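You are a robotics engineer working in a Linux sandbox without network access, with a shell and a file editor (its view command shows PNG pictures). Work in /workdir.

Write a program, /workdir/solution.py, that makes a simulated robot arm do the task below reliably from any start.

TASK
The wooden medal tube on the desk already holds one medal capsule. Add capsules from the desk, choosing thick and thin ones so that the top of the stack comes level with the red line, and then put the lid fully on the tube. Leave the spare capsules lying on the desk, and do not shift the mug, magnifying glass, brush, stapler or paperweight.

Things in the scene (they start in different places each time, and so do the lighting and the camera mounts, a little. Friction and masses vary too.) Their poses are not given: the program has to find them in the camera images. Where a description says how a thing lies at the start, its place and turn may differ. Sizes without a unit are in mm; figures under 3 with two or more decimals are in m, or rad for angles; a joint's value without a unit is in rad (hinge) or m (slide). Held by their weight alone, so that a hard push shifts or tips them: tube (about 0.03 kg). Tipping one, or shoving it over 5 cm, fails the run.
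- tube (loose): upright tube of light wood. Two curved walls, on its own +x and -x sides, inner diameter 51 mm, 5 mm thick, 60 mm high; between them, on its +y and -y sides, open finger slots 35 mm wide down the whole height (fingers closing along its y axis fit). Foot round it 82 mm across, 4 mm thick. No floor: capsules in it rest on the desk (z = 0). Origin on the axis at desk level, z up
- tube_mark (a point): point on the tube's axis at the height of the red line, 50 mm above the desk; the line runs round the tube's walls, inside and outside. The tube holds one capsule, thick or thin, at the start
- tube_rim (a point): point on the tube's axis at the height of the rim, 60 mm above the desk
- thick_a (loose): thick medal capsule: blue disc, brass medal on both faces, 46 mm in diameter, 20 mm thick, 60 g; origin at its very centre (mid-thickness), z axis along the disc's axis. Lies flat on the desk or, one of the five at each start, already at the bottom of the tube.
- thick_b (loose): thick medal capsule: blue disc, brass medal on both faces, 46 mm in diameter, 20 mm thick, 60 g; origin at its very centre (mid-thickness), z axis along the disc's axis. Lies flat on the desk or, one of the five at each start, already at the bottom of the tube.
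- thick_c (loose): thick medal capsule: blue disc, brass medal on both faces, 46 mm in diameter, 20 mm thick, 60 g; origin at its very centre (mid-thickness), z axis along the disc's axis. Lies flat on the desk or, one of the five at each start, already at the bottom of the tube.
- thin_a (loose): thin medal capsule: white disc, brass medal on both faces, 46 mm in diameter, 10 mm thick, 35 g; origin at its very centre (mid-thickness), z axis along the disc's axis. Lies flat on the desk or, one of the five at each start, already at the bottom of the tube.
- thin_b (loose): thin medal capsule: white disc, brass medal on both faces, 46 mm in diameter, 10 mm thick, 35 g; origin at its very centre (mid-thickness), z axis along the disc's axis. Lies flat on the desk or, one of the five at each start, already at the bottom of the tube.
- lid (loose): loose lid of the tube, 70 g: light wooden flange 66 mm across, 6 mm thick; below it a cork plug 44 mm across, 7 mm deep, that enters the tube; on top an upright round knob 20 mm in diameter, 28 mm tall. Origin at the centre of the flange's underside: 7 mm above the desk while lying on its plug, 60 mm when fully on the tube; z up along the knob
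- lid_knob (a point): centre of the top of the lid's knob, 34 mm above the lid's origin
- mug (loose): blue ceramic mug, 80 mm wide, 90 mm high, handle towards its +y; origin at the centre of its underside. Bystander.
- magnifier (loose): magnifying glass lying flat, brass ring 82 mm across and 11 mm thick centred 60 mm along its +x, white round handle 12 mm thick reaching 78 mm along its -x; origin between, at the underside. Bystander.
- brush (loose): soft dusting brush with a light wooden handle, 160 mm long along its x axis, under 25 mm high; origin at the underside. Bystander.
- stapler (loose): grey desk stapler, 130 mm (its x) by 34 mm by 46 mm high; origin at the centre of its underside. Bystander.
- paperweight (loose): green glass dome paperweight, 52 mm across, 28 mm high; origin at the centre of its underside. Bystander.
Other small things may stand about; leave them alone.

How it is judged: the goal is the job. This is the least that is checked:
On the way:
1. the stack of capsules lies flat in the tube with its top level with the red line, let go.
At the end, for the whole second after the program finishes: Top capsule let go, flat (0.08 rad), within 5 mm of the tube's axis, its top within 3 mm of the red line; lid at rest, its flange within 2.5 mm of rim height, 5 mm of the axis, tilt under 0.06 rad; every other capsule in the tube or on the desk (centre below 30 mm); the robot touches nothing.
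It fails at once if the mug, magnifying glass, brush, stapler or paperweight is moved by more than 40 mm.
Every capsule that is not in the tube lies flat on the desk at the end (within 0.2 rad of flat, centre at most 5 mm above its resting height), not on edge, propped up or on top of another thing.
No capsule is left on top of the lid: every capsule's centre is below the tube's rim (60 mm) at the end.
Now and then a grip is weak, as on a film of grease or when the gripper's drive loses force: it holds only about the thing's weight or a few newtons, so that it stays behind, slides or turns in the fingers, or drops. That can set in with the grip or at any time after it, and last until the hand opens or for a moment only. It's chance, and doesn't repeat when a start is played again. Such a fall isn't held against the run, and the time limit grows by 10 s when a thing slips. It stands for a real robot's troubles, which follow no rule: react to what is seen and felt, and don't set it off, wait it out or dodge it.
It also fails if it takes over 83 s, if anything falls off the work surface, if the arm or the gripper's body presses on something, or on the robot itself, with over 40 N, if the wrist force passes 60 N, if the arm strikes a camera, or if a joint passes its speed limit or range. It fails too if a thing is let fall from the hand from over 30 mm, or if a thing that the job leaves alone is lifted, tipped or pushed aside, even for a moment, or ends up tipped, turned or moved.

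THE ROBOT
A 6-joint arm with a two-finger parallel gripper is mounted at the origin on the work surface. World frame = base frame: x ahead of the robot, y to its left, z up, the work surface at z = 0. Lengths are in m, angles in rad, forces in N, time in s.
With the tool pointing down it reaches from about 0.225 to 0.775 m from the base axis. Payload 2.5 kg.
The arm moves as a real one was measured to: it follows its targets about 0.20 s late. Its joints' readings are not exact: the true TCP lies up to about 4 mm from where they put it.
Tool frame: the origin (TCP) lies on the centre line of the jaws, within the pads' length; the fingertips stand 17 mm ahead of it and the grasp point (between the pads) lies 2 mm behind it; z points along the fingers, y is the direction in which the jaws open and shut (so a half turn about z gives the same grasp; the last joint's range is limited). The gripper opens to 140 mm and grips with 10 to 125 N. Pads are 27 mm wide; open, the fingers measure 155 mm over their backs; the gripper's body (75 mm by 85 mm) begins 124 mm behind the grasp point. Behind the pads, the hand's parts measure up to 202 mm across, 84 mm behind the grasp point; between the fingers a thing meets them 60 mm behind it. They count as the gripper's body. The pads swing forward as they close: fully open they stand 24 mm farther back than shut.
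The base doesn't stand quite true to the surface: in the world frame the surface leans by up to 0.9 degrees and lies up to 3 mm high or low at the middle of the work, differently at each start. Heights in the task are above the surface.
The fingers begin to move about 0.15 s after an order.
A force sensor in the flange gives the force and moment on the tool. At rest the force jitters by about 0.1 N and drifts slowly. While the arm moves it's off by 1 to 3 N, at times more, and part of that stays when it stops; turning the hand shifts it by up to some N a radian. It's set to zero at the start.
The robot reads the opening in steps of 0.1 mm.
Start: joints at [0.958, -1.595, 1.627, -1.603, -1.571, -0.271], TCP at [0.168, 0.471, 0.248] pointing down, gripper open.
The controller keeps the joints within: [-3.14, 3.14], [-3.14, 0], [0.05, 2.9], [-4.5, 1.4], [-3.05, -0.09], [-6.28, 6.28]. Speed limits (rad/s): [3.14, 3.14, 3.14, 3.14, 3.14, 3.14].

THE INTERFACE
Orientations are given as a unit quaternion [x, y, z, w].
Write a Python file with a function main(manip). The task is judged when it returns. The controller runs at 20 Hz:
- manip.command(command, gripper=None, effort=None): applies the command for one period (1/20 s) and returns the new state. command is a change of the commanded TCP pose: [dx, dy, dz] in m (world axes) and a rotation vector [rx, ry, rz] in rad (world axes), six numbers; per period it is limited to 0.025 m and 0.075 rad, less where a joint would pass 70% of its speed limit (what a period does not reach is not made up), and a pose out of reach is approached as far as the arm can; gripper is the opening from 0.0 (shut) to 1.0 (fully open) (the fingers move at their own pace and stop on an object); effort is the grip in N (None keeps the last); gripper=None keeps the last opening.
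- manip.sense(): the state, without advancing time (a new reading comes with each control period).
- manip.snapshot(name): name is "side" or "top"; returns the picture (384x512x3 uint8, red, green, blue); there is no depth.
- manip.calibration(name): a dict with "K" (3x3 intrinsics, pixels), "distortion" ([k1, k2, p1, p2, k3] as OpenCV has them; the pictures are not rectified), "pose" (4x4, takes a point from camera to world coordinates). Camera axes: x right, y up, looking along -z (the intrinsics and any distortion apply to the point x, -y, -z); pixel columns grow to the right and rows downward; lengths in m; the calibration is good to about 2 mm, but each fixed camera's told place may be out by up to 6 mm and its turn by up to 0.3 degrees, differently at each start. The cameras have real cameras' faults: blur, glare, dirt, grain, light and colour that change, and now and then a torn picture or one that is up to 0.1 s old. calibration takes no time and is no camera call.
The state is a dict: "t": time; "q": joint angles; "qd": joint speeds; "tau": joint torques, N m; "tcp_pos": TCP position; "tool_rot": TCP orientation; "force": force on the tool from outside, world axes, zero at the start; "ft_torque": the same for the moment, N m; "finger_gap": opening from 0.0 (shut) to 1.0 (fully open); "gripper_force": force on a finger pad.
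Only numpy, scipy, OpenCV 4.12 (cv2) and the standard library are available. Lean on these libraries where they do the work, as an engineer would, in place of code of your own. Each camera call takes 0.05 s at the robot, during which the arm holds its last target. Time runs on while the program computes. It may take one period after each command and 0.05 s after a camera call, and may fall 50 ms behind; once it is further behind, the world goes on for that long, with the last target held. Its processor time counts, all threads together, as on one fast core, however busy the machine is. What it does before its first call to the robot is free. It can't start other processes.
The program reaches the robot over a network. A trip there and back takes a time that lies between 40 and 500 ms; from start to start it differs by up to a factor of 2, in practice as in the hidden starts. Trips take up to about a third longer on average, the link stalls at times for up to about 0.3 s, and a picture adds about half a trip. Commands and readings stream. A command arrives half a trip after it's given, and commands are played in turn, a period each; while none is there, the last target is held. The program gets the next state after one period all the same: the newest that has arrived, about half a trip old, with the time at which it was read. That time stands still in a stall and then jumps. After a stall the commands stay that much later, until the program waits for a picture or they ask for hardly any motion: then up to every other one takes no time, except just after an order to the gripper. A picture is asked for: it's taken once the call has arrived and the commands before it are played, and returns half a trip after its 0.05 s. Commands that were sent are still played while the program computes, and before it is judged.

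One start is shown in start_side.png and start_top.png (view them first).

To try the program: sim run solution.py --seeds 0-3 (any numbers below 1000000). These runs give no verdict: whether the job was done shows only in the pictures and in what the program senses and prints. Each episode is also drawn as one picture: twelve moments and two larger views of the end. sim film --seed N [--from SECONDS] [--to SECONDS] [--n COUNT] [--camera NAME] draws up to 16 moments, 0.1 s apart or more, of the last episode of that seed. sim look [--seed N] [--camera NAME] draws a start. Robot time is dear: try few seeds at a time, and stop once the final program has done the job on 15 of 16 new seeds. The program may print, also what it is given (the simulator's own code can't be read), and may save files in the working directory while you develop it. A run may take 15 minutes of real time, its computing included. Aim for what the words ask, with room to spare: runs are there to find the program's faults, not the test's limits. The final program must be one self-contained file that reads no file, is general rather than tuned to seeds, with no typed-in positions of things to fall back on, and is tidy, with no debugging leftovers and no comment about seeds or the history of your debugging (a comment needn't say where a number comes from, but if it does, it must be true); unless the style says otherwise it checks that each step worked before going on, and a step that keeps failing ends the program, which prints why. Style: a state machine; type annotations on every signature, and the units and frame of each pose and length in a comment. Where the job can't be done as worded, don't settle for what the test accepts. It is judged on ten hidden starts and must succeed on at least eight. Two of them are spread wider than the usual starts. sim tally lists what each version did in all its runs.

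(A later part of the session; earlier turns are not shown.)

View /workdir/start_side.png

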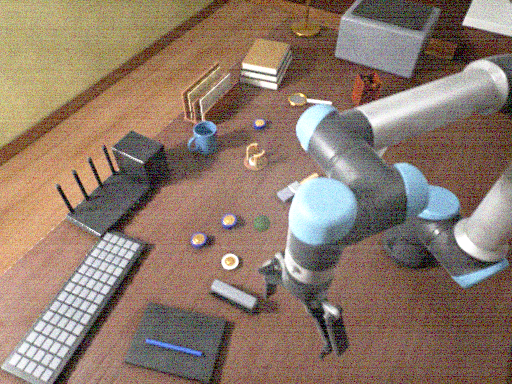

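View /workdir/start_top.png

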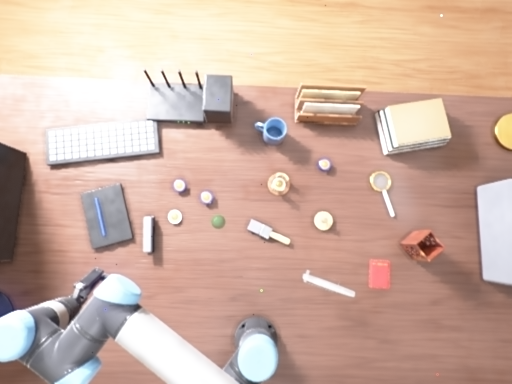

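```bash
cd /workdir; cat > dev/mech.py <<'E'
import numpy as np, pickle
from scipy.spatial.transform import Rotation as R
class A:
    def __init__(s,m):
        s.m=m; s.st=m.sense(); s.p=s.st['tcp_pos'].copy(); y=R.from_quat(s.st['tool_rot']).as_matrix()[:,1]; s.yaw=np.arctan2(y[1],y[0]); s.log=[]; s.tag=''; s.g=1
    def step(s,p=None,yaw=None,g=None,e=None):
        p=s.p if p is None else np.array(p,float); yaw=s.yaw if yaw is None else yaw
        if g is not None: s.g=g
        s.st=s.m.command([*(p-s.p),0,0,yaw-s.yaw],g,e); s.p=p.copy(); s.yaw=yaw
        s.log.append(dict(s.st,cp=s.p.copy(),cy=yaw,tag=s.tag,g=s.g))
    def move(s,p,yaw=None,v=0.3):
        p=np.array(p,float); yaw=s.yaw if yaw is None else yaw
        p0,y0=s.p.copy(),s.yaw
        n=int(max(np.linalg.norm(p-p0)/v,abs(yaw-y0)/1.2,0.15)*1.57*20)+1
        for i in range(1,n+1):
            u=(1-np.cos(np.pi*i/n))/2; s.step(p0+u*(p-p0),y0+u*(yaw-y0))
    def wait(s,t):
        for i in range(int(t*20)): s.step()
def main(m):
    a=A(m); print(a.yaw); ims={}
    a.tag='move'; a.step(g=0.5,e=20); a.move([0.64,0.12,0.12],-np.pi/2+0.5); a.wait(0.8)
    a.move([0.64,0.12,0.035]); a.wait(0.6)
    a.tag='probe'; f0=a.st['force'][2]
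    while a.st['force'][2]-f0<4 and a.p[2]>-0.01: a.step(a.p-[0,0,0.0003])
    a.wait(0.8)
    a.tag='up'; z=a.p[2]
    for i in range(20): a.step(a.p+[0,0,0.0003])
    a.move([0.64,0.12,0.06])
    a.tag='grip'
    for g,e in((0,10),(0.5,10),(0.2,60),(0.55,60)):
        a.step(g=g,e=e); a.wait(1.3)
    a.tag='cap'
    a.move([0.64,0.12,0.08]); a.move([0.585,0.265,0.08],0); a.move([0.585,0.265,z+0.006]); a.wait(0.3)
    a.step(g=0,e=15); a.wait(1.2); a.step(g=0.46); a.wait(0.8); a.move(a.p,-np.pi/2); a.wait(0.3); a.step(g=0,e=30); a.wait(1.2)
    a.tag='lift'; a.move(a.p+[0,0,0.08]); a.wait(0.8)
    ims['h']=[m.snapshot('top'),m.snapshot('side')]
    a.move(a.p,-0.3); a.wait(0.5)
    ims['h2']=[m.snapshot('top'),m.snapshot('side')]
    a.move(a.p-[0,0,0.072]); a.wait(0.5)
    a.tag='probe2'; f0=a.st['force'][2]
    while a.st['force'][2]-f0<3 and a.p[2]>z-0.005: a.step(a.p-[0,0,0.0003])
    a.wait(0.6); a.tag='rel'; a.step(g=0.46); a.wait(0.8); a.move(a.p+[0,0,0.1]); a.move([0.3,0.4,0.2]); a.wait(0.4)
    ims['e']=[m.snapshot('top'),m.snapshot('side')]
    pickle.dump((a.log,ims),open('/workdir/data/mech.pk','wb'))
E
sim run dev/mech.py --seeds 0; python3 -c "
import pickle,numpy as np
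from scipy.spatial.transform import Rotation as R
L,_=pickle.load(open('data/mech.pk','rb'))
np.set_printoptions(precision=2,suppress=True,linewidth=200)
for i,l in enumerate(L):
  if i%2 and l['tag'] not in('probe2',): continue
  y=R.from_quat(l['tool_rot']).as_matrix()[:,1]
  print(l['tag'],'%.2f'%l['t'],'z%.1f'%(l['cp'][2]*1e3),(l['tcp_pos']-l['cp'])*1e3,'%.3f'%(np.arctan2(y[1],y[0])-l['cy']),l['force'],l['ft_torque'],l['g'],'%.1f %.1f'%(l['finger_gap']*140,l['gripper_force']))
" > /tmp/log.txt; wc /tmp/log.txt; head -c 29000 /tmp/log.txt
```

```text
seed 0: ran (37.39 s)
  peaks (forces smoothed over 0.04 s; joint_speed as a share of its limit): {'wrist_N': 44.07, 'joint_speed': 0.37}
  printed:
    -0.34179232680742133
seed 0 drawn, picture: /workdir/pics/film_9_0.png
1 run
  371  6507 35622 /tmp/log.txt
move 0.01 z248.2 [0. 0. 0.] -0.000 [-0.19 -0.02  0.03] [-0.  0. -0.] 0.5 140.1 0.0
move 0.11 z247.9 [-1.14  0.85  0.31] 0.002 [-0.05  0.11  0.01] [ 0.01  0.01 -0.01] 0.5 140.1 0.0
move 0.22 z247.0 [-4.45  3.32  1.22] 0.007 [-0.21  0.28 -0.3 ] [0.02 0.01 0.  ] 0.5 136.0 0.0
move 0.27 z245.4 [-9.84  7.33  2.69] 0.015 [-0.18 -0.01 -0.44] [0.03 0.01 0.01] 0.5 124.0 0.0
move 0.42 z243.3 [-14.86  11.06   4.04] 0.023 [-0.61  0.06 -0.24] [ 0.    0.01 -0.01] 0.5 86.4 0.0
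move 0.52 z240.6 [-21.48  15.99   5.83] 0.033 [-0.54  0.55 -0.38] [0.06 0.06 0.01] 0.5 70.2 0.0
move 0.62 z237.4 [-28.05  20.91   7.6 ] 0.043 [-0.9   0.61 -0.08] [0.03 0.05 0.01] 0.5 70.0 0.0
move 0.71 z233.6 [-34.92  26.1    9.51] 0.054 [-1.37  0.23  0.3 ] [ 0.04  0.05 -0.01] 0.5 70.0 0.0
move 0.82 z229.4 [-39.93  29.93  10.9 ] 0.062 [-1.33  0.39  0.55] [ 0.05  0.05 -0.01] 0.5 70.0 0.0
move 0.92 z224.8 [-45.24  33.99  12.36] 0.070 [-0.3  -0.   -0.86] [0.02 0.03 0.  ] 0.5 70.0 0.0
move 1.02 z219.7 [-50.1   37.73  13.7 ] 0.078 [ 0.75  0.46 -0.14] [0.02 0.02 0.  ] 0.5 70.0 0.0
move 1.11 z214.3 [-55.82  42.12  15.27] 0.087 [ 0.41  0.72 -0.3 ] [0.02 0.01 0.  ] 0.5 70.0 0.0
move 1.22 z208.6 [-58.3   44.13  15.97] 0.091 [ 1.45  0.53 -0.74] [ 0.03 -0.01  0.01] 0.5 70.0 0.0
move 1.32 z202.7 [-61.58  46.72  16.88] 0.096 [-0.4   0.23 -0.62] [ 0.04 -0.01 -0.01] 0.5 70.0 0.0
move 1.42 z196.6 [-64.28  48.86  17.63] 0.100 [ 0.49  0.08 -0.94] [ 0.01 -0.01 -0.01] 0.5 70.0 0.0
move 1.52 z190.4 [-66.36  50.55  18.18] 0.103 [ 1.71  0.79 -0.11] [ 0.   -0.03 -0.02] 0.5 70.0 0.0
move 1.62 z184.1 [-67.79  51.75  18.65] 0.106 [1.33 0.42 0.68] [ 0.   -0.05 -0.  ] 0.5 70.0 0.0
move 1.72 z177.8 [-68.63  52.43  18.86] 0.107 [ 2.45  0.93 -0.24] [-0.01 -0.05 -0.02] 0.5 70.0 0.0
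move 1.82 z171.6 [-68.78  52.59  18.94] 0.107 [ 1.98 -0.24 -0.78] [-0.04 -0.07 -0.  ] 0.5 70.0 0.0
move 1.91 z165.5 [-70.2   53.67  19.35] 0.109 [ 2.9  -1.15  0.06] [-0.01 -0.08 -0.03] 0.5 70.0 0.0
move 2.02 z159.6 [-67.13  51.38  18.55] 0.104 [ 2.74 -1.03  0.14] [-0.03 -0.09 -0.01] 0.5 70.0 0.0
move 2.12 z153.9 [-65.33  49.99  18.09] 0.102 [ 2.28 -1.39  0.84] [-0.05 -0.09 -0.01] 0.5 70.0 0.0
move 2.22 z148.5 [-62.9   48.1   17.46] 0.098 [ 2.1  -2.14  0.16] [-0.06 -0.09 -0.03] 0.5 70.0 0.0
move 2.31 z143.4 [-61.64  47.07  17.13] 0.096 [ 3.51 -0.68  1.05] [-0.06 -0.14 -0.03] 0.5 70.0 0.0
move 2.42 z138.8 [-56.24  42.94  15.67] 0.087 [ 4.03 -1.49 -0.03] [-0.07 -0.14 -0.02] 0.5 70.0 0.0
move 2.52 z134.5 [-52.08  39.71  14.52] 0.081 [ 3.35 -2.24 -0.31] [-0.07 -0.15 -0.03] 0.5 70.0 0.0
move 2.62 z130.8 [-47.41  36.09  13.23] 0.074 [ 4.09 -2.18 -0.25] [-0.06 -0.15 -0.03] 0.5 70.0 0.0
move 2.72 z127.6 [-42.29  32.15  11.8 ] 0.066 [ 4.64 -0.89 -1.13] [-0.09 -0.16 -0.03] 0.5 70.0 0.0
move 2.82 z124.9 [-36.76  27.89  10.24] 0.057 [ 4.74 -2.18 -0.05] [-0.09 -0.16 -0.04] 0.5 70.0 0.0
move 2.91 z122.8 [-31.94  24.18   8.87] 0.050 [ 5.14 -3.15 -0.28] [-0.13 -0.18 -0.03] 0.5 70.0 0.0
move 3.01 z121.2 [-25.59  19.34   7.09] 0.040 [ 3.71 -3.71  0.04] [-0.12 -0.18 -0.04] 0.5 70.0 0.0
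move 3.12 z120.3 [-18.25  13.76   5.03] 0.028 [ 5.22 -2.81 -0.5 ] [-0.12 -0.2  -0.04] 0.5 70.0 0.0
move 3.22 z120.0 [-11.64   8.75   3.18] 0.018 [ 4.77 -3.48  0.41] [-0.12 -0.19 -0.04] 0.5 70.0 0.0
move 3.30 z120.0 [-6.82  5.11  1.92] 0.011 [ 4.93 -3.15 -0.38] [-0.12 -0.18 -0.03] 0.5 70.0 0.0
move 3.41 z120.0 [-2.85  2.09  0.72] 0.004 [ 4.36 -3.15 -0.04] [-0.12 -0.18 -0.02] 0.5 70.0 0.0
move 3.52 z120.0 [-1.06  0.75  0.22] 0.002 [ 4.61 -2.55 -0.2 ] [-0.1  -0.15 -0.02] 0.5 70.0 0.0
move 3.61 z120.0 [-0.44  0.31  0.08] 0.001 [ 4.43 -2.61 -0.46] [-0.09 -0.15 -0.04] 0.5 70.0 0.0
move 3.72 z120.0 [-0.16  0.11  0.02] 0.000 [ 4.51 -2.64 -0.32] [-0.1  -0.15 -0.05] 0.5 70.0 0.0
move 3.82 z120.0 [-0.06  0.04  0.01] 0.000 [ 4.73 -2.64 -0.19] [-0.1  -0.14 -0.04] 0.5 70.0 0.0
move 3.92 z120.0 [-0.03  0.01 -0.  ] 0.000 [ 4.54 -2.74 -0.43] [-0.08 -0.15 -0.04] 0.5 70.0 0.0
move 4.02 z120.0 [-0.01  0.01  0.  ] 0.000 [ 4.35 -2.7  -0.3 ] [-0.08 -0.15 -0.04] 0.5 70.0 0.0
move 4.11 z110.1 [-0.01  0.01  9.94] 0.000 [ 4.53 -2.64 -0.21] [-0.07 -0.14 -0.02] 0.5 70.0 0.0
move 4.22 z84.9 [ 0.03  0.   34.99] 0.000 [ 4.83 -2.8   0.37] [-0.08 -0.15 -0.06] 0.5 70.0 0.0
move 4.32 z56.3 [ 0.29  0.01 59.99] 0.000 [ 4.87 -2.82  1.43] [-0.11 -0.15 -0.04] 0.5 70.0 0.0
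move 4.41 z37.6 [ 0.63  0.01 66.86] 0.000 [ 4.39 -2.18  1.74] [-0.09 -0.17 -0.04] 0.5 70.0 0.0
move 4.52 z35.0 [ 0.78 -0.   46.11] 0.000 [ 5.22 -2.97 -0.08] [-0.09 -0.17 -0.03] 0.5 70.0 0.0
move 4.62 z35.0 [ 0.43 -0.01 23.82] -0.000 [ 4.96 -3.46 -1.02] [-0.09 -0.16 -0.04] 0.5 70.0 0.0
move 4.72 z35.0 [-0.01 -0.02  9.79] -0.000 [ 4.92 -3.37 -0.61] [-0.09 -0.17 -0.03] 0.5 70.0 0.0
move 4.82 z35.0 [-0.04 -0.01  3.72] -0.000 [ 5.12 -3.15 -0.42] [-0.09 -0.18 -0.05] 0.5 70.0 0.0
move 4.92 z35.0 [-0.05 -0.    1.37] -0.000 [ 5.27 -2.91  0.14] [-0.1  -0.18 -0.03] 0.5 70.0 0.0
move 5.01 z35.0 [-0.02 -0.    0.55] -0.000 [ 5.03 -3.15 -0.04] [-0.11 -0.16 -0.03] 0.5 70.0 0.0
probe 5.12 z34.7 [-0.01 -0.    0.48] -0.000 [ 4.82 -3.11  0.2 ] [-0.11 -0.16 -0.04] 0.5 70.0 0.0
probe 5.22 z34.1 [-0.   -0.    0.97] -0.000 [ 4.9  -3.27  0.4 ] [-0.09 -0.15 -0.03] 0.5 70.0 0.0
probe 5.30 z33.5 [ 0.   -0.    1.47] -0.000 [ 5.05 -3.07  0.12] [-0.11 -0.17 -0.05] 0.5 70.0 0.0
probe 5.42 z32.9 [0.01 0.   1.67] 0.000 [ 4.88 -3.01  0.12] [-0.1  -0.14 -0.04] 0.5 70.0 0.0
probe 5.51 z32.3 [0.   0.01 1.8 ] 0.000 [ 4.9  -3.31  0.36] [-0.1  -0.16 -0.04] 0.5 70.0 0.0
probe 5.62 z31.7 [ 0.   -0.    1.79] -0.000 [ 4.79 -3.01  0.45] [-0.11 -0.16 -0.05] 0.5 70.0 0.0
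probe 5.71 z31.1 [-0.01  0.01  1.85] 0.000 [ 5.18 -3.46  0.33] [-0.1  -0.17 -0.05] 0.5 70.0 0.0
probe 5.81 z30.5 [-0.   -0.    1.85] -0.000 [ 5.16 -2.82  0.18] [-0.1  -0.15 -0.05] 0.5 70.0 0.0
probe 5.91 z29.9 [-0.01  0.    1.85] -0.000 [ 5.16 -3.08  0.25] [-0.09 -0.17 -0.04] 0.5 70.0 0.0
probe 6.01 z29.3 [-0.    0.01  1.86] 0.000 [ 5.1  -2.88  0.32] [-0.08 -0.16 -0.04] 0.5 70.0 0.0
probe 6.11 z28.7 [-0.01  0.01  1.86] 0.000 [ 5.08 -2.91  0.24] [-0.08 -0.16 -0.04] 0.5 70.0 0.0
probe 6.22 z28.1 [-0.01 -0.    1.8 ] -0.000 [ 5.15 -3.31  0.23] [-0.09 -0.17 -0.06] 0.5 70.0 0.0
probe 6.32 z27.5 [-0.01  0.01  1.81] 0.000 [ 5.08 -3.1   0.19] [-0.09 -0.17 -0.04] 0.5 70.0 0.0
probe 6.40 z26.9 [-0.   -0.    1.91] -0.000 [ 5.17 -3.08  0.11] [-0.1  -0.17 -0.05] 0.5 70.0 0.0
probe 6.51 z26.3 [-0.    0.01  1.86] 0.000 [ 4.76 -3.17  0.32] [-0.1  -0.17 -0.03] 0.5 70.0 0.0
probe 6.62 z25.7 [-0.   -0.    1.81] -0.000 [ 5.03 -2.76  0.36] [-0.09 -0.17 -0.03] 0.5 70.0 0.0
probe 6.72 z25.1 [-0.01 -0.    1.8 ] -0.000 [ 5.05 -2.99  0.38] [-0.09 -0.16 -0.05] 0.5 70.0 0.0
probe 6.82 z24.5 [-0.   -0.    1.81] -0.000 [ 4.98 -2.89  0.1 ] [-0.09 -0.15 -0.04] 0.5 70.0 0.0
probe 6.92 z23.9 [-0.01  0.    1.81] -0.000 [ 4.68 -2.82  0.42] [-0.1  -0.17 -0.05] 0.5 70.0 0.0
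probe 7.02 z23.3 [-0.01 -0.    1.8 ] -0.000 [ 4.79 -2.92  0.22] [-0.09 -0.16 -0.04] 0.5 70.0 0.0
probe 7.12 z22.7 [-0.01  0.01  1.81] 0.000 [ 4.81 -2.8   0.38] [-0.1  -0.16 -0.04] 0.5 70.0 0.0
probe 7.22 z22.1 [-0.01 -0.    1.81] -0.000 [ 4.87 -2.7   0.25] [-0.09 -0.16 -0.05] 0.5 70.0 0.0
probe 7.31 z21.5 [-0.01  0.01  1.86] 0.000 [ 5.27 -2.97  0.14] [-0.09 -0.17 -0.04] 0.5 70.0 0.0
probe 7.41 z20.9 [-0.    0.01  1.86] 0.000 [ 4.94 -3.05  0.32] [-0.1  -0.17 -0.05] 0.5 70.0 0.0
probe 7.52 z20.3 [-0.01 -0.    1.81] -0.000 [ 5.36 -3.08  0.19] [-0.1  -0.16 -0.05] 0.5 70.0 0.0
probe 7.60 z19.7 [-0.01 -0.    1.91] -0.000 [ 5.35 -2.96  0.14] [-0.1  -0.18 -0.06] 0.5 70.0 0.0
probe 7.72 z19.1 [-0.01 -0.    1.81] -0.000 [ 5.52 -2.73  0.11] [-0.09 -0.17 -0.04] 0.5 70.0 0.0
probe 7.81 z18.5 [-0.01 -0.    1.86] -0.000 [ 5.5  -2.81 -0.01] [-0.1  -0.17 -0.06] 0.5 70.0 0.0
probe 7.90 z17.9 [-0.01  0.01  1.91] 0.000 [ 5.3  -2.67  0.31] [-0.1  -0.18 -0.04] 0.5 70.0 0.0
probe 8.01 z17.3 [-0.   -0.    1.86] -0.000 [ 5.16 -3.09  0.35] [-0.1  -0.16 -0.05] 0.5 70.0 0.0
probe 8.11 z16.7 [-0.01  0.01  1.86] 0.000 [ 5.44 -2.91  0.32] [-0.09 -0.17 -0.03] 0.5 70.0 0.0
probe 8.22 z16.1 [-0.   -0.    1.81] -0.000 [ 5.03 -2.96  0.53] [-0.09 -0.17 -0.05] 0.5 70.0 0.0
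probe 8.32 z15.5 [-0.01 -0.    1.81] -0.000 [ 5.04 -3.    0.59] [-0.11 -0.16 -0.04] 0.5 70.0 0.0
probe 8.42 z14.9 [-0.01  0.01  1.81] 0.000 [ 4.92 -3.07  0.57] [-0.08 -0.15 -0.04] 0.5 70.0 0.0
probe 8.50 z14.3 [-0.    0.01  1.91] 0.000 [ 5.25 -2.96  0.45] [-0.1  -0.16 -0.05] 0.5 70.0 0.0
probe 8.62 z13.7 [-0.01  0.    1.81] -0.000 [ 4.98 -3.49  0.32] [-0.1  -0.17 -0.06] 0.5 70.0 0.0
probe 8.72 z13.1 [-0.01 -0.    1.81] -0.000 [ 5.09 -3.18  0.59] [-0.11 -0.16 -0.04] 0.5 70.0 0.0
probe 8.81 z12.5 [-0.   -0.    1.86] -0.000 [ 5.15 -3.09  0.29] [-0.1  -0.16 -0.06] 0.5 70.0 0.0
probe 8.92 z11.9 [-0.   -0.    1.82] -0.000 [ 4.93 -3.07  0.44] [-0.1  -0.16 -0.04] 0.5 70.0 0.0
probe 9.02 z11.6 [0.05 0.01 1.85] 0.000 [ 0.72 -3.97 10.37] [-0.05  1.48  0.11] 0.5 70.0 5.0
probe 9.12 z11.6 [0.1  0.02 1.75] 0.000 [-3.17 -4.94 18.12] [-0.04  2.9   0.28] 0.5 70.0 8.9
probe 9.22 z11.6 [0.14 0.02 1.69] 0.000 [-5.81 -5.49 23.57] [-0.03  3.88  0.37] 0.5 70.0 11.6
probe 9.31 z11.6 [0.15 0.04 1.67] 0.000 [-6.77 -5.69 25.42] [-0.03  4.26  0.41] 0.5 70.0 12.5
probe 9.41 z11.6 [0.16 0.02 1.66] 0.000 [-7.27 -5.52 26.19] [-0.05  4.41  0.42] 0.5 70.0 12.9
probe 9.45 z11.6 [0.16 0.02 1.65] 0.000 [-7.26 -5.61 26.2 ] [-0.04  4.46  0.43] 0.5 70.0 12.9
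probe 9.62 z11.6 [0.17 0.03 1.66] 0.000 [-7.42 -5.67 26.55] [-0.03  4.51  0.43] 0.5 70.0 13.1
probe 9.72 z11.6 [0.17 0.03 1.66] 0.000 [-7.51 -5.7  26.57] [-0.03  4.51  0.43] 0.5 70.0 13.1
up 9.81 z11.9 [0.17 0.03 1.36] 0.000 [-7.53 -5.77 26.66] [-0.05  4.52  0.43] 0.5 70.0 13.1
up 9.92 z12.5 [0.17 0.03 0.76] 0.000 [-7.5  -5.66 26.59] [-0.05  4.52  0.44] 0.5 70.0 13.1
up 10.01 z13.1 [0.16 0.03 0.2 ] 0.000 [-6.55 -5.53 24.32] [-0.04  4.16  0.39] 0.5 70.0 11.9
up 10.10 z13.7 [ 0.13  0.02 -0.34] 0.000 [-4.17 -5.06 19.12] [-0.08  3.25  0.29] 0.5 70.0 9.3
up 10.22 z14.3 [ 0.03  0.   -0.85] 0.000 [-0.59 -4.3  10.79] [-0.11  1.9   0.17] 0.5 70.0 5.2
up 10.31 z14.9 [-0.    0.01 -1.36] 0.000 [ 2.8  -3.81  3.78] [-0.15  0.67  0.04] 0.5 70.0 1.8
up 10.42 z15.5 [-0.    0.01 -1.72] 0.000 [ 4.89 -3.15  0.49] [-0.1  -0.15 -0.06] 0.5 70.0 0.0
up 10.51 z16.1 [-0.01 -0.   -1.84] -0.000 [ 5.03 -3.    0.24] [-0.1  -0.17 -0.05] 0.5 70.0 0.0
up 10.60 z16.7 [-0.01  0.01 -1.9 ] 0.000 [ 5.28 -3.05  0.32] [-0.1  -0.16 -0.05] 0.5 70.0 0.0
up 10.72 z17.3 [-0.01  0.01 -1.81] 0.000 [ 5.11 -3.17  0.4 ] [-0.1  -0.17 -0.04] 0.5 70.0 0.0
up 10.82 z21.6 [-0.01  0.01 -5.56] 0.000 [ 4.91 -3.2   0.01] [-0.1  -0.16 -0.02] 0.5 70.0 0.0
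up 10.92 z45.4 [ -0.01   0.01 -28.66] 0.000 [ 5.2  -3.02 -0.11] [-0.1  -0.17 -0.04] 0.5 70.0 0.0
up 11.00 z60.0 [ -0.16   0.   -41.98] -0.000 [ 5.36 -3.04 -1.96] [-0.11 -0.16 -0.05] 0.5 70.0 0.0
grip 11.12 z60.0 [ -0.27  -0.01 -30.72] -0.000 [ 4.32 -3.84 -1.8 ] [-0.11 -0.14 -0.05] 0 70.0 0.0
grip 11.21 z60.0 [  0.31  -0.01 -16.41] -0.000 [ 4.71 -2.24 -0.02] [-0.1  -0.19 -0.04] 0 70.0 0.0
grip 11.32 z60.0 [ 0.43  0.   -6.04] 0.000 [ 4.76 -3.53  0.03] [-0.12 -0.18 -0.04] 0 62.1 0.0
grip 11.40 z60.0 [ 0.25  0.01 -2.68] 0.000 [ 5.03 -3.21 -0.25] [-0.11 -0.16 -0.04] 0 41.4 0.0
grip 11.51 z60.0 [ 0.09  0.   -0.92] 0.000 [ 5.13 -3.02 -0.86] [-0.1  -0.15 -0.05] 0 14.3 0.0
grip 11.60 z60.0 [ 0.03  0.   -0.37] 0.000 [ 4.99 -2.93 -0.51] [-0.1  -0.17 -0.05] 0 0.1 0.0
grip 11.71 z60.0 [ 0.02  0.   -0.12] 0.000 [ 5.11 -2.95 -0.36] [-0.1  -0.15 -0.03] 0 0.0 0.0
grip 11.82 z60.0 [-0.01  0.01 -0.04] 0.000 [ 5.31 -3.07 -0.73] [-0.1  -0.16 -0.05] 0 0.0 0.0
grip 11.91 z60.0 [-0.01 -0.   -0.02] -0.000 [ 5.18 -3.06 -0.43] [-0.1  -0.17 -0.05] 0 0.0 0.0
grip 12.02 z60.0 [-0.01  0.01 -0.  ] 0.000 [ 5.35 -2.95 -0.71] [-0.11 -0.18 -0.05] 0 0.0 0.0
grip 12.12 z60.0 [-0.01  0.01 -0.  ] 0.000 [ 5.42 -2.94 -0.7 ] [-0.11 -0.16 -0.03] 0 0.0 0.0
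grip 12.22 z60.0 [-0.01 -0.    0.  ] -0.000 [ 5.14 -2.83 -0.64] [-0.1  -0.17 -0.05] 0 0.0 0.0
grip 12.32 z60.0 [-0.01 -0.   -0.  ] -0.000 [ 5.32 -2.99 -0.72] [-0.11 -0.16 -0.04] 0 0.0 0.0
grip 12.42 z60.0 [-0.02  0.01 -0.  ] 0.000 [ 5.21 -3.   -0.79] [-0.1  -0.18 -0.04] 0.5 0.0 0.0
grip 12.51 z60.0 [-0.01 -0.    0.  ] -0.000 [ 5.33 -2.84 -0.66] [-0.09 -0.17 -0.04] 0.5 0.0 0.0
grip 12.61 z60.0 [-0.01  0.01 -0.  ] 0.000 [ 5.29 -3.06 -0.57] [-0.12 -0.18 -0.04] 0.5 0.0 0.0
grip 12.71 z60.0 [-0.02  0.01 -0.  ] 0.000 [ 5.37 -2.91 -0.57] [-0.1  -0.18 -0.04] 0.5 18.2 0.0
grip 12.81 z60.0 [-0.01 -0.   -0.  ] -0.000 [ 5.48 -2.64 -0.5 ] [-0.11 -0.16 -0.05] 0.5 43.2 0.0
grip 12.91 z60.0 [-0.02  0.01 -0.  ] 0.000 [ 5.26 -3.05 -0.5 ] [-0.1  -0.18 -0.04] 0.5 67.8 0.0
grip 13.01 z60.0 [-0.01  0.01  0.  ] 0.000 [ 5.46 -3.08 -0.51] [-0.1  -0.18 -0.05] 0.5 70.0 0.0
grip 13.11 z60.0 [-0.01 -0.   -0.  ] -0.000 [ 5.38 -2.91 -0.67] [-0.11 -0.18 -0.04] 0.5 70.0 0.0
grip 13.21 z60.0 [-0.01 -0.   -0.  ] -0.000 [ 5.36 -2.99 -0.55] [-0.1  -0.16 -0.03] 0.5 70.0 0.0
grip 13.32 z60.0 [-0.01 -0.    0.  ] -0.000 [ 5.48 -3.14 -0.6 ] [-0.1  -0.17 -0.02] 0.5 70.0 0.0
grip 13.42 z60.0 [-0.01  0.01  0.  ] 0.000 [ 5.27 -2.97 -0.58] [-0.11 -0.17 -0.04] 0.5 70.0 0.0
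grip 13.52 z60.0 [-0.02  0.01 -0.  ] 0.000 [ 5.37 -2.88 -0.44] [-0.09 -0.18 -0.04] 0.5 70.0 0.0
grip 13.62 z60.0 [-0.01 -0.    0.  ] -0.000 [ 5.36 -2.92 -0.52] [-0.1  -0.18 -0.05] 0.5 70.0 0.0
grip 13.71 z60.0 [-0.01  0.01  0.  ] 0.000 [ 5.35 -3.04 -0.46] [-0.12 -0.17 -0.03] 0.5 70.0 0.0
grip 13.82 z60.0 [-0.01  0.01 -0.  ] 0.000 [ 5.47 -3.02 -0.56] [-0.1  -0.18 -0.06] 0.2 70.0 0.0
grip 13.91 z60.0 [-0.02  0.01 -0.  ] 0.000 [ 5.32 -2.97 -0.41] [-0.09 -0.17 -0.03] 0.2 70.0 0.0
grip 14.02 z60.0 [-0.   -0.    0.01] -0.000 [ 5.38 -2.98 -0.57] [-0.1  -0.17 -0.05] 0.2 62.1 0.0
grip 14.12 z60.0 [-0.02  0.01 -0.  ] 0.000 [ 5.46 -3.17 -0.57] [-0.11 -0.18 -0.05] 0.2 37.2 0.0
grip 14.21 z60.0 [-0.02  0.01  0.  ] 0.000 [ 5.32 -2.99 -0.39] [-0.11 -0.18 -0.05] 0.2 28.0 0.0
grip 14.31 z60.0 [-0.02  0.01 -0.  ] 0.000 [ 5.36 -3.02 -0.56] [-0.12 -0.17 -0.04] 0.2 28.0 0.0
grip 14.41 z60.0 [-0.01 -0.    0.  ] -0.000 [ 5.16 -2.86 -0.52] [-0.1  -0.18 -0.06] 0.2 28.0 0.0
grip 14.51 z60.0 [-0.01  0.01  0.  ] 0.000 [ 5.31 -2.79 -0.5 ] [-0.1  -0.17 -0.04] 0.2 28.0 0.0
grip 14.61 z60.0 [-0.01 -0.   -0.  ] -0.000 [ 5.26 -2.98 -0.51] [-0.09 -0.17 -0.04] 0.2 28.0 0.0
grip 14.71 z60.0 [-0.01 -0.    0.  ] -0.000 [ 5.38 -2.97 -0.53] [-0.09 -0.19 -0.06] 0.2 28.0 0.0
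grip 14.82 z60.0 [-0.01 -0.    0.01] -0.000 [ 5.25 -3.01 -0.63] [-0.11 -0.18 -0.04] 0.2 28.0 0.0
grip 14.91 z60.0 [-0.01 -0.    0.  ] -0.000 [ 5.22 -2.88 -0.63] [-0.09 -0.17 -0.05] 0.2 28.0 0.0
grip 15.02 z60.0 [-0.01 -0.   -0.  ] -0.000 [ 5.12 -3.01 -0.57] [-0.11 -0.16 -0.03] 0.2 28.0 0.0
grip 15.11 z60.0 [-0.01 -0.   -0.  ] -0.000 [ 5.43 -2.9  -0.76] [-0.1  -0.17 -0.05] 0.55 28.0 0.0
grip 15.21 z60.0 [-0.01 -0.    0.  ] -0.000 [ 5.23 -3.01 -0.72] [-0.12 -0.18 -0.06] 0.55 28.0 0.0
grip 15.32 z60.0 [-0.01 -0.    0.  ] -0.000 [ 5.38 -3.07 -0.5 ] [-0.1  -0.17 -0.04] 0.55 28.0 0.0
grip 15.41 z60.0 [-0.02  0.01 -0.  ] 0.000 [ 5.33 -3.07 -0.39] [-0.1  -0.16 -0.04] 0.55 46.2 0.0
grip 15.51 z60.0 [-0.02  0.01 -0.  ] 0.000 [ 5.22 -3.07 -0.54] [-0.1  -0.17 -0.03] 0.55 71.2 0.0
grip 15.61 z60.0 [-0.01 -0.   -0.  ] -0.000 [ 5.15 -3.09 -0.68] [-0.1  -0.16 -0.05] 0.55 77.0 0.0
grip 15.71 z60.0 [-0.01 -0.   -0.  ] -0.000 [ 5.37 -2.87 -0.53] [-0.09 -0.16 -0.05] 0.55 77.0 0.0
grip 15.82 z60.0 [-0.01 -0.    0.  ] -0.000 [ 5.26 -3.09 -0.48] [-0.11 -0.16 -0.04] 0.55 77.0 0.0
grip 15.91 z60.0 [-0.01 -0.   -0.  ] -0.000 [ 5.22 -2.82 -0.61] [-0.11 -0.17 -0.04] 0.55 77.0 0.0
grip 16.02 z60.0 [-0.02  0.01 -0.  ] 0.000 [ 5.32 -2.95 -0.62] [-0.11 -0.17 -0.05] 0.55 77.0 0.0
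grip 16.11 z60.0 [-0.01  0.01  0.  ] 0.000 [ 5.28 -3.08 -0.78] [-0.1  -0.16 -0.05] 0.55 77.0 0.0
grip 16.21 z60.0 [-0.02  0.01 -0.  ] -0.000 [ 5.2  -3.02 -0.66] [-0.09 -0.17 -0.05] 0.55 77.0 0.0
grip 16.31 z60.0 [-0.01 -0.    0.  ] -0.000 [ 5.29 -3.21 -0.59] [-0.11 -0.18 -0.05] 0.55 77.0 0.0
grip 16.40 z60.0 [-0.02  0.01 -0.  ] 0.000 [ 5.21 -3.05 -0.68] [-0.1  -0.16 -0.05] 0.55 77.0 0.0
cap 16.51 z66.9 [-0.02  0.01 -6.91] 0.000 [ 5.28 -2.95 -0.67] [-0.11 -0.19 -0.05] 0.55 77.0 0.0
cap 16.61 z78.1 [ -0.04   0.01 -18.04] 0.000 [ 5.42 -2.93 -1.01] [-0.12 -0.16 -0.06] 0.55 77.0 0.0
cap 16.71 z80.0 [ -0.02  -0.43 -17.87] -0.003 [ 4.98 -2.51 -1.34] [-0.11 -0.17 -0.04] 0.55 77.0 0.0
cap 16.82 z80.0 [  1.39  -3.8  -10.65] -0.028 [ 5.31 -2.89 -0.15] [-0.12 -0.17 -0.04] 0.55 77.0 0.0
cap 16.91 z80.0 [  4.03 -10.17  -4.93] -0.075 [ 5.59 -3.57 -0.11] [-0.15 -0.18 -0.05] 0.55 77.0 0.0
cap 17.01 z80.0 [  7.11 -18.42  -1.9 ] -0.135 [ 5.36 -4.09  0.01] [-0.16 -0.17 -0.05] 0.55 77.0 0.0
cap 17.11 z80.0 [ 10.21 -26.76  -0.72] -0.197 [ 5.1  -3.29  0.88] [-0.16 -0.18 -0.04] 0.55 77.0 0.0
cap 17.21 z80.0 [ 13.04 -34.23  -0.28] -0.252 [ 4.99 -3.52 -0.49] [-0.14 -0.16 -0.03] 0.55 77.0 0.0
cap 17.32 z80.0 [ 15.02 -39.37  -0.1 ] -0.290 [ 4.04 -2.78 -0.18] [-0.13 -0.16 -0.04] 0.55 77.0 0.0
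cap 17.41 z80.0 [ 16.98 -44.42  -0.05] -0.328 [ 3.78 -2.46 -0.87] [-0.11 -0.13 -0.03] 0.55 77.0 0.0
cap 17.52 z80.0 [ 17.41 -45.36  -0.02] -0.335 [ 3.39 -0.33 -1.57] [-0.06 -0.09 -0.02] 0.55 77.0 0.0
cap 17.62 z80.0 [ 17.41 -45.23  -0.  ] -0.334 [ 2.79 -0.16 -0.43] [-0.05 -0.07 -0.02] 0.55 77.0 0.0
cap 17.71 z80.0 [ 17.07 -44.27   0.  ] -0.328 [ 0.09 -0.66 -0.19] [-0.   -0.04 -0.  ] 0.55 77.0 0.0
cap 17.82 z80.0 [ 14.98 -38.77   0.01] -0.287 [ 0.63 -0.73 -0.05] [-0.   -0.01  0.  ] 0.55 77.0 0.0
cap 17.92 z80.0 [ 12.67 -32.73   0.01] -0.243 [-0.06  1.12 -0.09] [0.02 0.02 0.  ] 0.55 77.0 0.0
cap 18.01 z80.0 [ 10.12 -26.13   0.02] -0.194 [-1.63  0.61 -0.65] [0.03 0.04 0.01] 0.55 77.0 0.0
cap 18.12 z80.0 [  6.37 -16.4    0.01] -0.122 [-1.79  0.51 -0.49] [0.04 0.08 0.01] 0.55 77.0 0.0
cap 18.22 z68.3 [ 3.34 -8.58 11.76] -0.065 [-3.11 -0.79 -0.22] [0.04 0.12 0.01] 0.55 77.0 0.0
cap 18.32 z41.9 [ 1.48 -3.7  37.99] -0.029 [-2.73 -0.07  0.36] [0.03 0.12 0.02] 0.55 77.0 0.0
cap 18.40 z20.7 [ 0.92 -1.62 56.23] -0.013 [-2.76  0.29  1.76] [0.05 0.11 0.02] 0.55 77.0 0.0
cap 18.52 z17.6 [ 0.84 -0.37 43.57] -0.004 [-3.61  0.13  1.04] [0.01 0.11 0.01] 0.55 77.0 0.0
cap 18.61 z17.6 [ 0.53 -0.1  25.38] -0.002 [-3.49  1.19 -0.94] [0.01 0.11 0.01] 0.55 77.0 0.0
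cap 18.70 z17.6 [ 0.02 -0.1  11.56] -0.001 [-2.6  -0.23 -1.25] [-0.01  0.12  0.02] 0.55 77.0 0.0
cap 18.82 z17.6 [-0.04 -0.05  3.81] -0.000 [-3.06  0.97 -0.09] [0.01 0.1  0.  ] 0 77.0 0.0
cap 18.92 z17.6 [-0.06 -0.03  1.39] -0.000 [-2.57  0.01  0.1 ] [0.01 0.09 0.  ] 0 77.0 0.0
cap 19.02 z17.6 [-0.04 -0.01  0.51] -0.000 [-2.79 -0.34  0.09] [0.   0.12 0.01] 0 77.0 0.0
cap 19.12 z17.6 [-0.02  0.    0.19] -0.000 [-3.08 -0.21  2.13] [-0.04  0.49 -0.01] 0 56.8 0.8
cap 19.22 z17.6 [0.15 0.04 0.29] 0.000 [-3.24  0.23  2.53] [-0.01  0.2   0.  ] 0 44.7 15.2
cap 19.32 z17.6 [0.15 0.04 0.29] 0.000 [-3.42  0.08  2.99] [-0.03  0.28  0.01] 0 44.7 15.3
cap 19.41 z17.6 [0.16 0.04 0.29] 0.000 [-3.58  0.09  3.28] [-0.05  0.29 -0.  ] 0 44.7 15.3
cap 19.52 z17.6 [0.15 0.04 0.29] 0.000 [-3.54  0.07  3.37] [-0.05  0.3   0.01] 0 44.7 15.3
cap 19.62 z17.6 [0.15 0.04 0.29] 0.000 [-3.49  0.05  3.34] [-0.04  0.31  0.  ] 0 44.7 15.3
cap 19.71 z17.6 [0.15 0.04 0.28] 0.000 [-3.63  0.11  3.41] [-0.04  0.3   0.02] 0 44.7 15.3
cap 19.81 z17.6 [0.15 0.04 0.29] 0.000 [-3.3   0.1   3.18] [-0.05  0.3   0.01] 0 44.7 15.3
cap 19.91 z17.6 [0.15 0.04 0.28] 0.000 [-3.53  0.03  3.19] [-0.04  0.31  0.  ] 0 44.7 15.3
cap 20.02 z17.6 [0.15 0.04 0.29] 0.000 [-3.51  0.1   3.2 ] [-0.05  0.32 -0.  ] 0 44.7 15.3
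cap 20.12 z17.6 [0.15 0.04 0.28] 0.000 [-3.71  0.1   3.37] [-0.05  0.3   0.  ] 0.46 44.7 15.3
cap 20.21 z17.6 [0.15 0.04 0.29] 0.000 [-3.51  0.15  3.17] [-0.05  0.3   0.  ] 0.46 44.7 15.3
cap 20.31 z17.6 [0.09 0.03 0.19] 0.000 [-3.05  0.44  0.08] [ 0.    0.12 -0.  ] 0.46 50.5 0.0
cap 20.42 z17.6 [-0.01 -0.    0.02] -0.000 [-2.96  0.07  0.29] [0.01 0.11 0.01] 0.46 64.4 0.0
cap 20.51 z17.6 [-0.01 -0.    0.  ] -0.000 [-2.8   0.15  0.15] [-0.    0.11  0.01] 0.46 64.4 0.0
cap 20.61 z17.6 [-0.01 -0.    0.  ] -0.000 [-2.86  0.1   0.28] [ 0.01  0.1  -0.  ] 0.46 64.4 0.0
cap 20.72 z17.6 [-0.01  0.    0.  ] -0.000 [-2.9   0.1   0.31] [ 0.   0.1 -0. ] 0.46 64.4 0.0
cap 20.82 z17.6 [-0.01  0.    0.  ] -0.000 [-2.77  0.11  0.23] [0.   0.12 0.01] 0.46 64.4 0.0
cap 20.92 z17.6 [-0.01  0.    0.  ] 0.002 [-3.06  0.25  0.25] [0.01 0.11 0.  ] 0.46 64.4 0.0
cap 21.01 z17.6 [-0.01 -0.    0.  ] 0.020 [-2.95  0.12  0.16] [0.   0.11 0.02] 0.46 64.4 0.0
cap 21.11 z17.6 [-0.01  0.    0.  ] 0.053 [-2.77 -0.02  0.4 ] [0.   0.11 0.  ] 0.46 64.4 0.0
cap 21.22 z17.6 [-0.01 -0.   -0.01] 0.096 [-2.4  -0.03  0.66] [ 0.01  0.11 -0.  ] 0.46 64.4 0.0
cap 21.32 z17.6 [-0.01 -0.   -0.01] 0.142 [-3.14  0.78 -0.01] [0.03 0.11 0.01] 0.46 64.4 0.0
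cap 21.42 z17.6 [-0.01  0.   -0.01] 0.187 [-2.28  0.78  0.58] [0.01 0.08 0.01] 0.46 64.4 0.0
cap 21.51 z17.6 [-0.01 -0.    0.  ] 0.233 [-2.33  0.64 -0.25] [-0.    0.06 -0.  ] 0.46 64.4 0.0
cap 21.61 z17.6 [-0.01  0.   -0.  ] 0.270 [-1.61  0.6   0.01] [-0.    0.06  0.01] 0.46 64.4 0.0
cap 21.72 z17.6 [-0.01 -0.    0.  ] 0.295 [-0.8   0.17  0.43] [0.01 0.04 0.  ] 0.46 64.4 0.0
cap 21.82 z17.6 [-0.02  0.01  0.  ] 0.319 [0.75 0.46 0.39] [ 0.02  0.01 -0.01] 0.46 64.4 0.0
cap 21.92 z17.6 [-0.01 -0.   -0.  ] 0.336 [0.69 0.26 1.32] [ 0.   -0.03  0.  ] 0.46 64.4 0.0
cap 22.01 z17.6 [-0.01 -0.   -0.01] 0.355 [1.66 0.27 0.57] [-0.   -0.05 -0.02] 0.46 64.4 0.0
cap 22.12 z17.6 [-0.01 -0.    0.  ] 0.348 [ 2.93 -1.15  0.18] [-0.03 -0.08 -0.01] 0.46 64.4 0.0
cap 22.15 z17.6 [-0.01 -0.   -0.  ] 0.419 [ 2.78 -0.8  -0.22] [-0.03 -0.1  -0.02] 0.46 64.4 0.0
cap 22.15 z17.6 [-0.01 -0.   -0.  ] 0.520 [ 2.78 -0.8  -0.22] [-0.03 -0.1  -0.02] 0.46 64.4 0.0
cap 22.41 z17.6 [-0.01 -0.    0.  ] 0.332 [ 4.67 -2.49  0.1 ] [-0.08 -0.15 -0.05] 0.46 64.4 0.0
cap 22.52 z17.6 [-0.01 -0.    0.  ] 0.347 [ 4.96 -2.11  0.49] [-0.08 -0.16 -0.03] 0.46 64.4 0.0
cap 22.61 z17.6 [-0.02  0.01 -0.01] 0.345 [ 4.24 -3.57  0.65] [-0.12 -0.18 -0.04] 0.46 64.4 0.0
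cap 22.71 z17.6 [-0.01 -0.    0.  ] 0.310 [ 6.23 -3.92  0.38] [-0.14 -0.19 -0.07] 0.46 64.4 0.0
cap 22.82 z17.6 [-0.01 -0.    0.  ] 0.251 [ 6.39 -4.    0.03] [-0.13 -0.19 -0.06] 0.46 64.4 0.0
cap 22.91 z17.6 [-0.01 -0.    0.  ] 0.196 [ 6.   -5.1   0.96] [-0.19 -0.21 -0.07] 0.46 64.4 0.0
cap 23.02 z17.6 [-0.02  0.01  0.  ] 0.126 [ 5.89 -5.55  0.45] [-0.2  -0.21 -0.08] 0.46 64.4 0.0
cap 23.10 z17.6 [-0.01 -0.   -0.01] 0.081 [ 6.3  -5.88  0.4 ] [-0.22 -0.22 -0.08] 0.46 64.4 0.0
cap 23.21 z17.6 [-0.01 -0.   -0.01] 0.039 [ 6.28 -6.07  0.36] [-0.21 -0.2  -0.08] 0.46 64.4 0.0
cap 23.32 z17.6 [-0.01 -0.    0.  ] 0.015 [ 6.74 -6.55  0.18] [-0.21 -0.24 -0.1 ] 0 64.4 0.0
cap 23.42 z17.6 [-0.01 -0.    0.  ] 0.006 [ 6.63 -6.66  0.23] [-0.24 -0.21 -0.07] 0 64.4 0.0
cap 23.52 z17.6 [-0.01 -0.    0.  ] 0.002 [ 6.61 -6.48  0.2 ] [-0.23 -0.22 -0.09] 0 62.1 0.0
cap 23.62 z17.6 [0.18 0.44 0.42] 0.001 [ 8.19 -5.64  0.66] [-0.01 -0.47 -0.08] 0 43.7 29.6
cap 23.72 z17.6 [0.16 0.29 0.32] 0.000 [ 6.25 -5.58  2.92] [ 0.33 -0.11 -0.08] 0 43.7 30.8
cap 23.81 z17.6 [0.15 0.28 0.31] 0.000 [ 6.23 -5.69  2.93] [ 0.31 -0.11 -0.07] 0 43.7 30.8
cap 23.92 z17.6 [0.15 0.28 0.31] 0.000 [ 6.27 -5.82  2.9 ] [ 0.3  -0.09 -0.08] 0 43.7 30.8
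cap 24.02 z17.6 [0.15 0.28 0.31] 0.000 [ 6.16 -5.63  2.78] [ 0.31 -0.09 -0.08] 0 43.7 30.8
cap 24.06 z17.6 [0.15 0.29 0.32] 0.000 [ 6.28 -5.81  2.83] [ 0.31 -0.09 -0.09] 0 43.7 30.8
cap 24.06 z17.6 [0.15 0.29 0.32] 0.000 [ 6.28 -5.81  2.83] [ 0.31 -0.09 -0.09] 0 43.7 30.8
cap 24.31 z17.6 [0.15 0.28 0.31] 0.000 [ 6.19 -5.79  2.8 ] [ 0.32 -0.09 -0.08] 0 43.7 30.8
cap 24.42 z17.6 [0.15 0.28 0.31] 0.000 [ 6.27 -5.69  2.88] [ 0.3  -0.09 -0.09] 0 43.7 30.8
cap 24.52 z17.6 [0.15 0.29 0.31] 0.000 [ 6.24 -5.74  2.95] [ 0.32 -0.09 -0.08] 0 43.7 30.8
lift 24.62 z27.0 [ 0.16  0.28 -9.04] 0.000 [ 6.26 -5.56  2.83] [ 0.3  -0.1  -0.08] 0 43.7 30.8
lift 24.72 z50.7 [ -0.06   0.08 -32.37] 0.000 [ 6.06 -7.26 -1.52] [-0.27 -0.21 -0.08] 0 43.7 29.6
lift 24.82 z77.6 [ -0.35  -0.08 -53.53] -0.000 [ 6.27 -7.08 -2.97] [-0.24 -0.2  -0.08] 0 43.7 29.6
lift 24.92 z95.2 [ -0.09  -0.03 -56.14] -0.000 [ 6.95 -6.84 -2.2 ] [-0.25 -0.21 -0.08] 0 43.7 29.6
lift 25.01 z97.6 [  0.31   0.07 -39.49] -0.000 [ 6.07 -7.99 -0.99] [-0.25 -0.21 -0.09] 0 43.7 29.6
lift 25.12 z97.6 [  0.7    0.17 -18.3 ] 0.000 [ 6.59 -7.18 -0.  ] [-0.22 -0.24 -0.09] 0 43.7 29.6
lift 25.22 z97.6 [ 0.55  0.14 -7.3 ] 0.000 [ 7.   -7.41  0.61] [-0.24 -0.21 -0.08] 0 43.7 29.6
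lift 25.32 z97.6 [ 0.25  0.07 -2.77] 0.000 [ 6.56 -6.91 -0.35] [-0.22 -0.22 -0.09] 0 43.7 29.6
lift 25.42 z97.6 [ 0.09  0.03 -1.05] 0.000 [ 7.08 -6.7  -0.68] [-0.25 -0.23 -0.09] 0 43.7 29.6
lift 25.52 z97.6 [ 0.01  0.01 -0.41] 0.000 [ 6.89 -6.87 -0.83] [-0.22 -0.21 -0.08] 0 43.7 29.6
lift 25.61 z97.6 [ 0.01  0.   -0.19] -0.000 [ 6.98 -7.   -0.7 ] [-0.25 -0.21 -0.09] 0 43.7 29.6
lift 25.72 z97.6 [-0.03 -0.01 -0.1 ] -0.000 [ 6.62 -6.72 -0.7 ] [-0.24 -0.22 -0.08] 0 43.7 29.6
lift 26.16 z97.6 [-0.04  0.   -0.04] -0.003 [ 6.78 -7.03 -0.7 ] [-0.24 -0.23 -0.09] 0 43.7 29.6
lift 26.26 z97.6 [-0.04 -0.01 -0.04] -0.024 [ 6.88 -6.94 -0.54] [-0.24 -0.22 -0.07] 0 43.7 29.6
lift 26.36 z97.6 [-0.04 -0.01 -0.04] -0.064 [ 6.8  -7.18 -0.64] [-0.25 -0.23 -0.08] 0 43.7 29.6
lift 26.46 z97.6 [-0.04  0.   -0.04] -0.113 [ 6.67 -6.95 -0.68] [-0.25 -0.22 -0.09] 0 43.7 29.6
lift 26.56 z97.6 [-0.04 -0.01 -0.04] -0.162 [ 6.81 -6.33 -1.  ] [-0.24 -0.21 -0.08] 0 43.7 29.6
lift 26.66 z97.6 [-0.04  0.   -0.04] -0.208 [ 6.47 -5.26 -0.48] [-0.21 -0.2  -0.08] 0 43.7 29.6
lift 26.76 z97.6 [-0.03  0.   -0.03] -0.248 [ 6.35 -6.28 -1.39] [-0.19 -0.21 -0.07] 0 43.7 29.6
lift 26.84 z97.6 [-0.04 -0.01 -0.04] -0.295 [ 4.95 -5.26 -0.84] [-0.19 -0.21 -0.07] 0 43.7 29.6
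lift 26.92 z97.6 [-0.04 -0.01 -0.04] -0.343 [ 6.01 -4.15 -1.27] [-0.15 -0.2  -0.05] 0 43.7 29.6
lift 26.92 z97.6 [-0.04 -0.01 -0.04] -0.460 [ 6.01 -4.15 -1.27] [-0.15 -0.2  -0.05] 0 43.7 29.6
lift 27.16 z97.6 [-0.04  0.   -0.04] -0.350 [ 4.95 -3.33 -0.7 ] [-0.1  -0.17 -0.04] 0 43.7 29.6
lift 27.24 z97.6 [-0.04 -0.01 -0.04] -0.422 [ 4.96 -2.39 -0.92] [-0.09 -0.17 -0.04] 0 43.7 29.6
lift 27.36 z97.6 [-0.04 -0.01 -0.04] -0.451 [ 4.22 -2.3  -1.17] [-0.09 -0.14 -0.04] 0 43.7 29.6
lift 27.45 z97.6 [-0.04 -0.01 -0.04] -0.450 [ 4.1  -1.78 -0.33] [-0.06 -0.12 -0.04] 0 43.7 29.6
lift 27.55 z97.6 [-0.04 -0.01 -0.04] -0.410 [ 3.45 -0.84 -1.43] [-0.03 -0.1  -0.02] 0 43.7 29.6
lift 27.66 z97.6 [-0.04 -0.01 -0.04] -0.341 [ 2.53 -0.41 -0.77] [-0.03 -0.07 -0.03] 0 43.7 29.6
lift 27.76 z97.6 [-0.04  0.   -0.04] -0.266 [ 1.53 -0.08 -0.62] [-0.02 -0.05 -0.01] 0 43.7 29.6
lift 27.86 z97.6 [-0.04 -0.01 -0.04] -0.183 [ 0.95 -0.26 -0.77] [-0.   -0.03  0.  ] 0 43.7 29.6
lift 27.96 z97.6 [-0.04 -0.01 -0.04] -0.113 [ 0.55 -0.31 -1.03] [-0.   -0.01 -0.01] 0 43.7 29.6
lift 28.04 z97.6 [-0.04 -0.01 -0.04] -0.068 [ 0.48 -0.01 -0.22] [ 0.   -0.01 -0.01] 0 43.7 29.6
lift 28.16 z97.6 [-0.04 -0.01 -0.04] -0.027 [ 0.06  0.27 -1.12] [0.   0.01 0.  ] 0 43.7 29.6
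lift 28.26 z97.6 [-0.04 -0.01 -0.04] -0.011 [-0.73  0.37 -1.24] [ 0.    0.01 -0.  ] 0 43.7 29.6
lift 28.93 z94.9 [-0.04 -0.01  2.7 ] -0.000 [-0.18  0.14 -0.8 ] [0.02 0.01 0.  ] 0 43.7 29.6
lift 29.02 z75.4 [-0.03 -0.   22.16] -0.000 [-0.19  0.5  -0.58] [0.01 0.02 0.01] 0 43.7 29.6
lift 29.12 z47.8 [ 0.15  0.05 47.46] 0.000 [0.04 0.15 1.21] [ 0.02  0.04 -0.  ] 0 43.7 29.6
lift 29.23 z28.3 [ 0.47  0.13 56.48] 0.000 [-0.75 -0.95  1.15] [ 0.01  0.03 -0.01] 0 43.7 29.6
lift 29.32 z25.6 [ 0.62  0.16 40.38] 0.000 [ 0.15 -0.4   1.27] [0.03 0.03 0.  ] 0 43.7 29.6
lift 29.43 z25.6 [ 0.27  0.05 20.33] -0.000 [-0.53  0.01 -0.36] [0.01 0.03 0.02] 0 43.7 29.6
lift 29.52 z25.6 [-0.09 -0.03  8.2 ] -0.000 [-1.08  1.37 -1.69] [ 0.02  0.04 -0.  ] 0 43.7 29.6
lift 29.62 z25.6 [-0.08 -0.02  3.09] -0.000 [-0.59  0.6  -1.24] [ 0.01  0.01 -0.01] 0 43.7 29.6
lift 29.73 z25.6 [-0.09 -0.02  1.1 ] -0.000 [-0.29  0.37 -0.4 ] [ 0.01  0.01 -0.01] 0 43.7 29.6
probe2 29.83 z25.3 [-0.06 -0.01  0.65] -0.000 [-0.44  0.51 -0.21] [0.03 0.03 0.02] 0 43.7 29.6
probe2 29.88 z25.0 [-0.05 -0.01  0.79] -0.000 [-0.42  0.42 -0.1 ] [ 0.02  0.03 -0.  ] 0 43.7 29.6
probe2 29.93 z24.7 [-0.05 -0.01  1.02] -0.000 [-0.37  0.5  -0.18] [0.01 0.04 0.01] 0 43.7 29.6
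probe2 29.98 z24.4 [-0.03 -0.01  1.21] -0.000 [-0.15  0.61  0.12] [ 0.03  0.01 -0.01] 0 43.7 29.6
probe2 30.03 z24.1 [-0.03 -0.01  1.36] -0.000 [-0.48  0.28  0.02] [0.01 0.03 0.01] 0 43.7 29.6
probe2 30.08 z23.8 [-0.03 -0.    1.46] -0.000 [-0.28  0.23 -0.01] [0.   0.03 0.  ] 0 43.7 29.6
probe2 30.13 z23.5 [-0.03 -0.    1.52] -0.000 [-0.6   0.34  0.11] [ 0.01  0.03 -0.01] 0 43.7 29.6
probe2 30.15 z23.2 [-0.03 -0.01  1.74] -0.000 [-0.55  0.23  0.25] [0.03 0.03 0.  ] 0 43.7 29.6
probe2 30.15 z22.9 [-0.03 -0.01  2.04] -0.000 [-0.55  0.23  0.25] [0.03 0.03 0.  ] 0 43.7 29.6
probe2 30.15 z22.6 [-0.03 -0.01  2.34] -0.000 [-0.55  0.23  0.25] [0.03 0.03 0.  ] 0 43.7 29.6
probe2 30.33 z22.3 [-0.05 -0.01  1.65] -0.000 [-0.45  0.25  0.15] [ 0.01  0.02 -0.01] 0 43.7 29.6
probe2 30.38 z22.0 [-0.05 -0.01  1.77] -0.000 [-0.18  0.4  -0.38] [0.02 0.02 0.01] 0 43.7 29.6
probe2 30.43 z21.7 [-0.05 -0.01  1.96] -0.000 [-0.21 -0.03  0.01] [ 0.01  0.02 -0.01] 0 43.7 29.6
probe2 30.48 z21.4 [-0.04 -0.01  2.15] -0.000 [-0.15  0.29  0.06] [0.   0.01 0.  ] 0 43.7 29.6
prob
```

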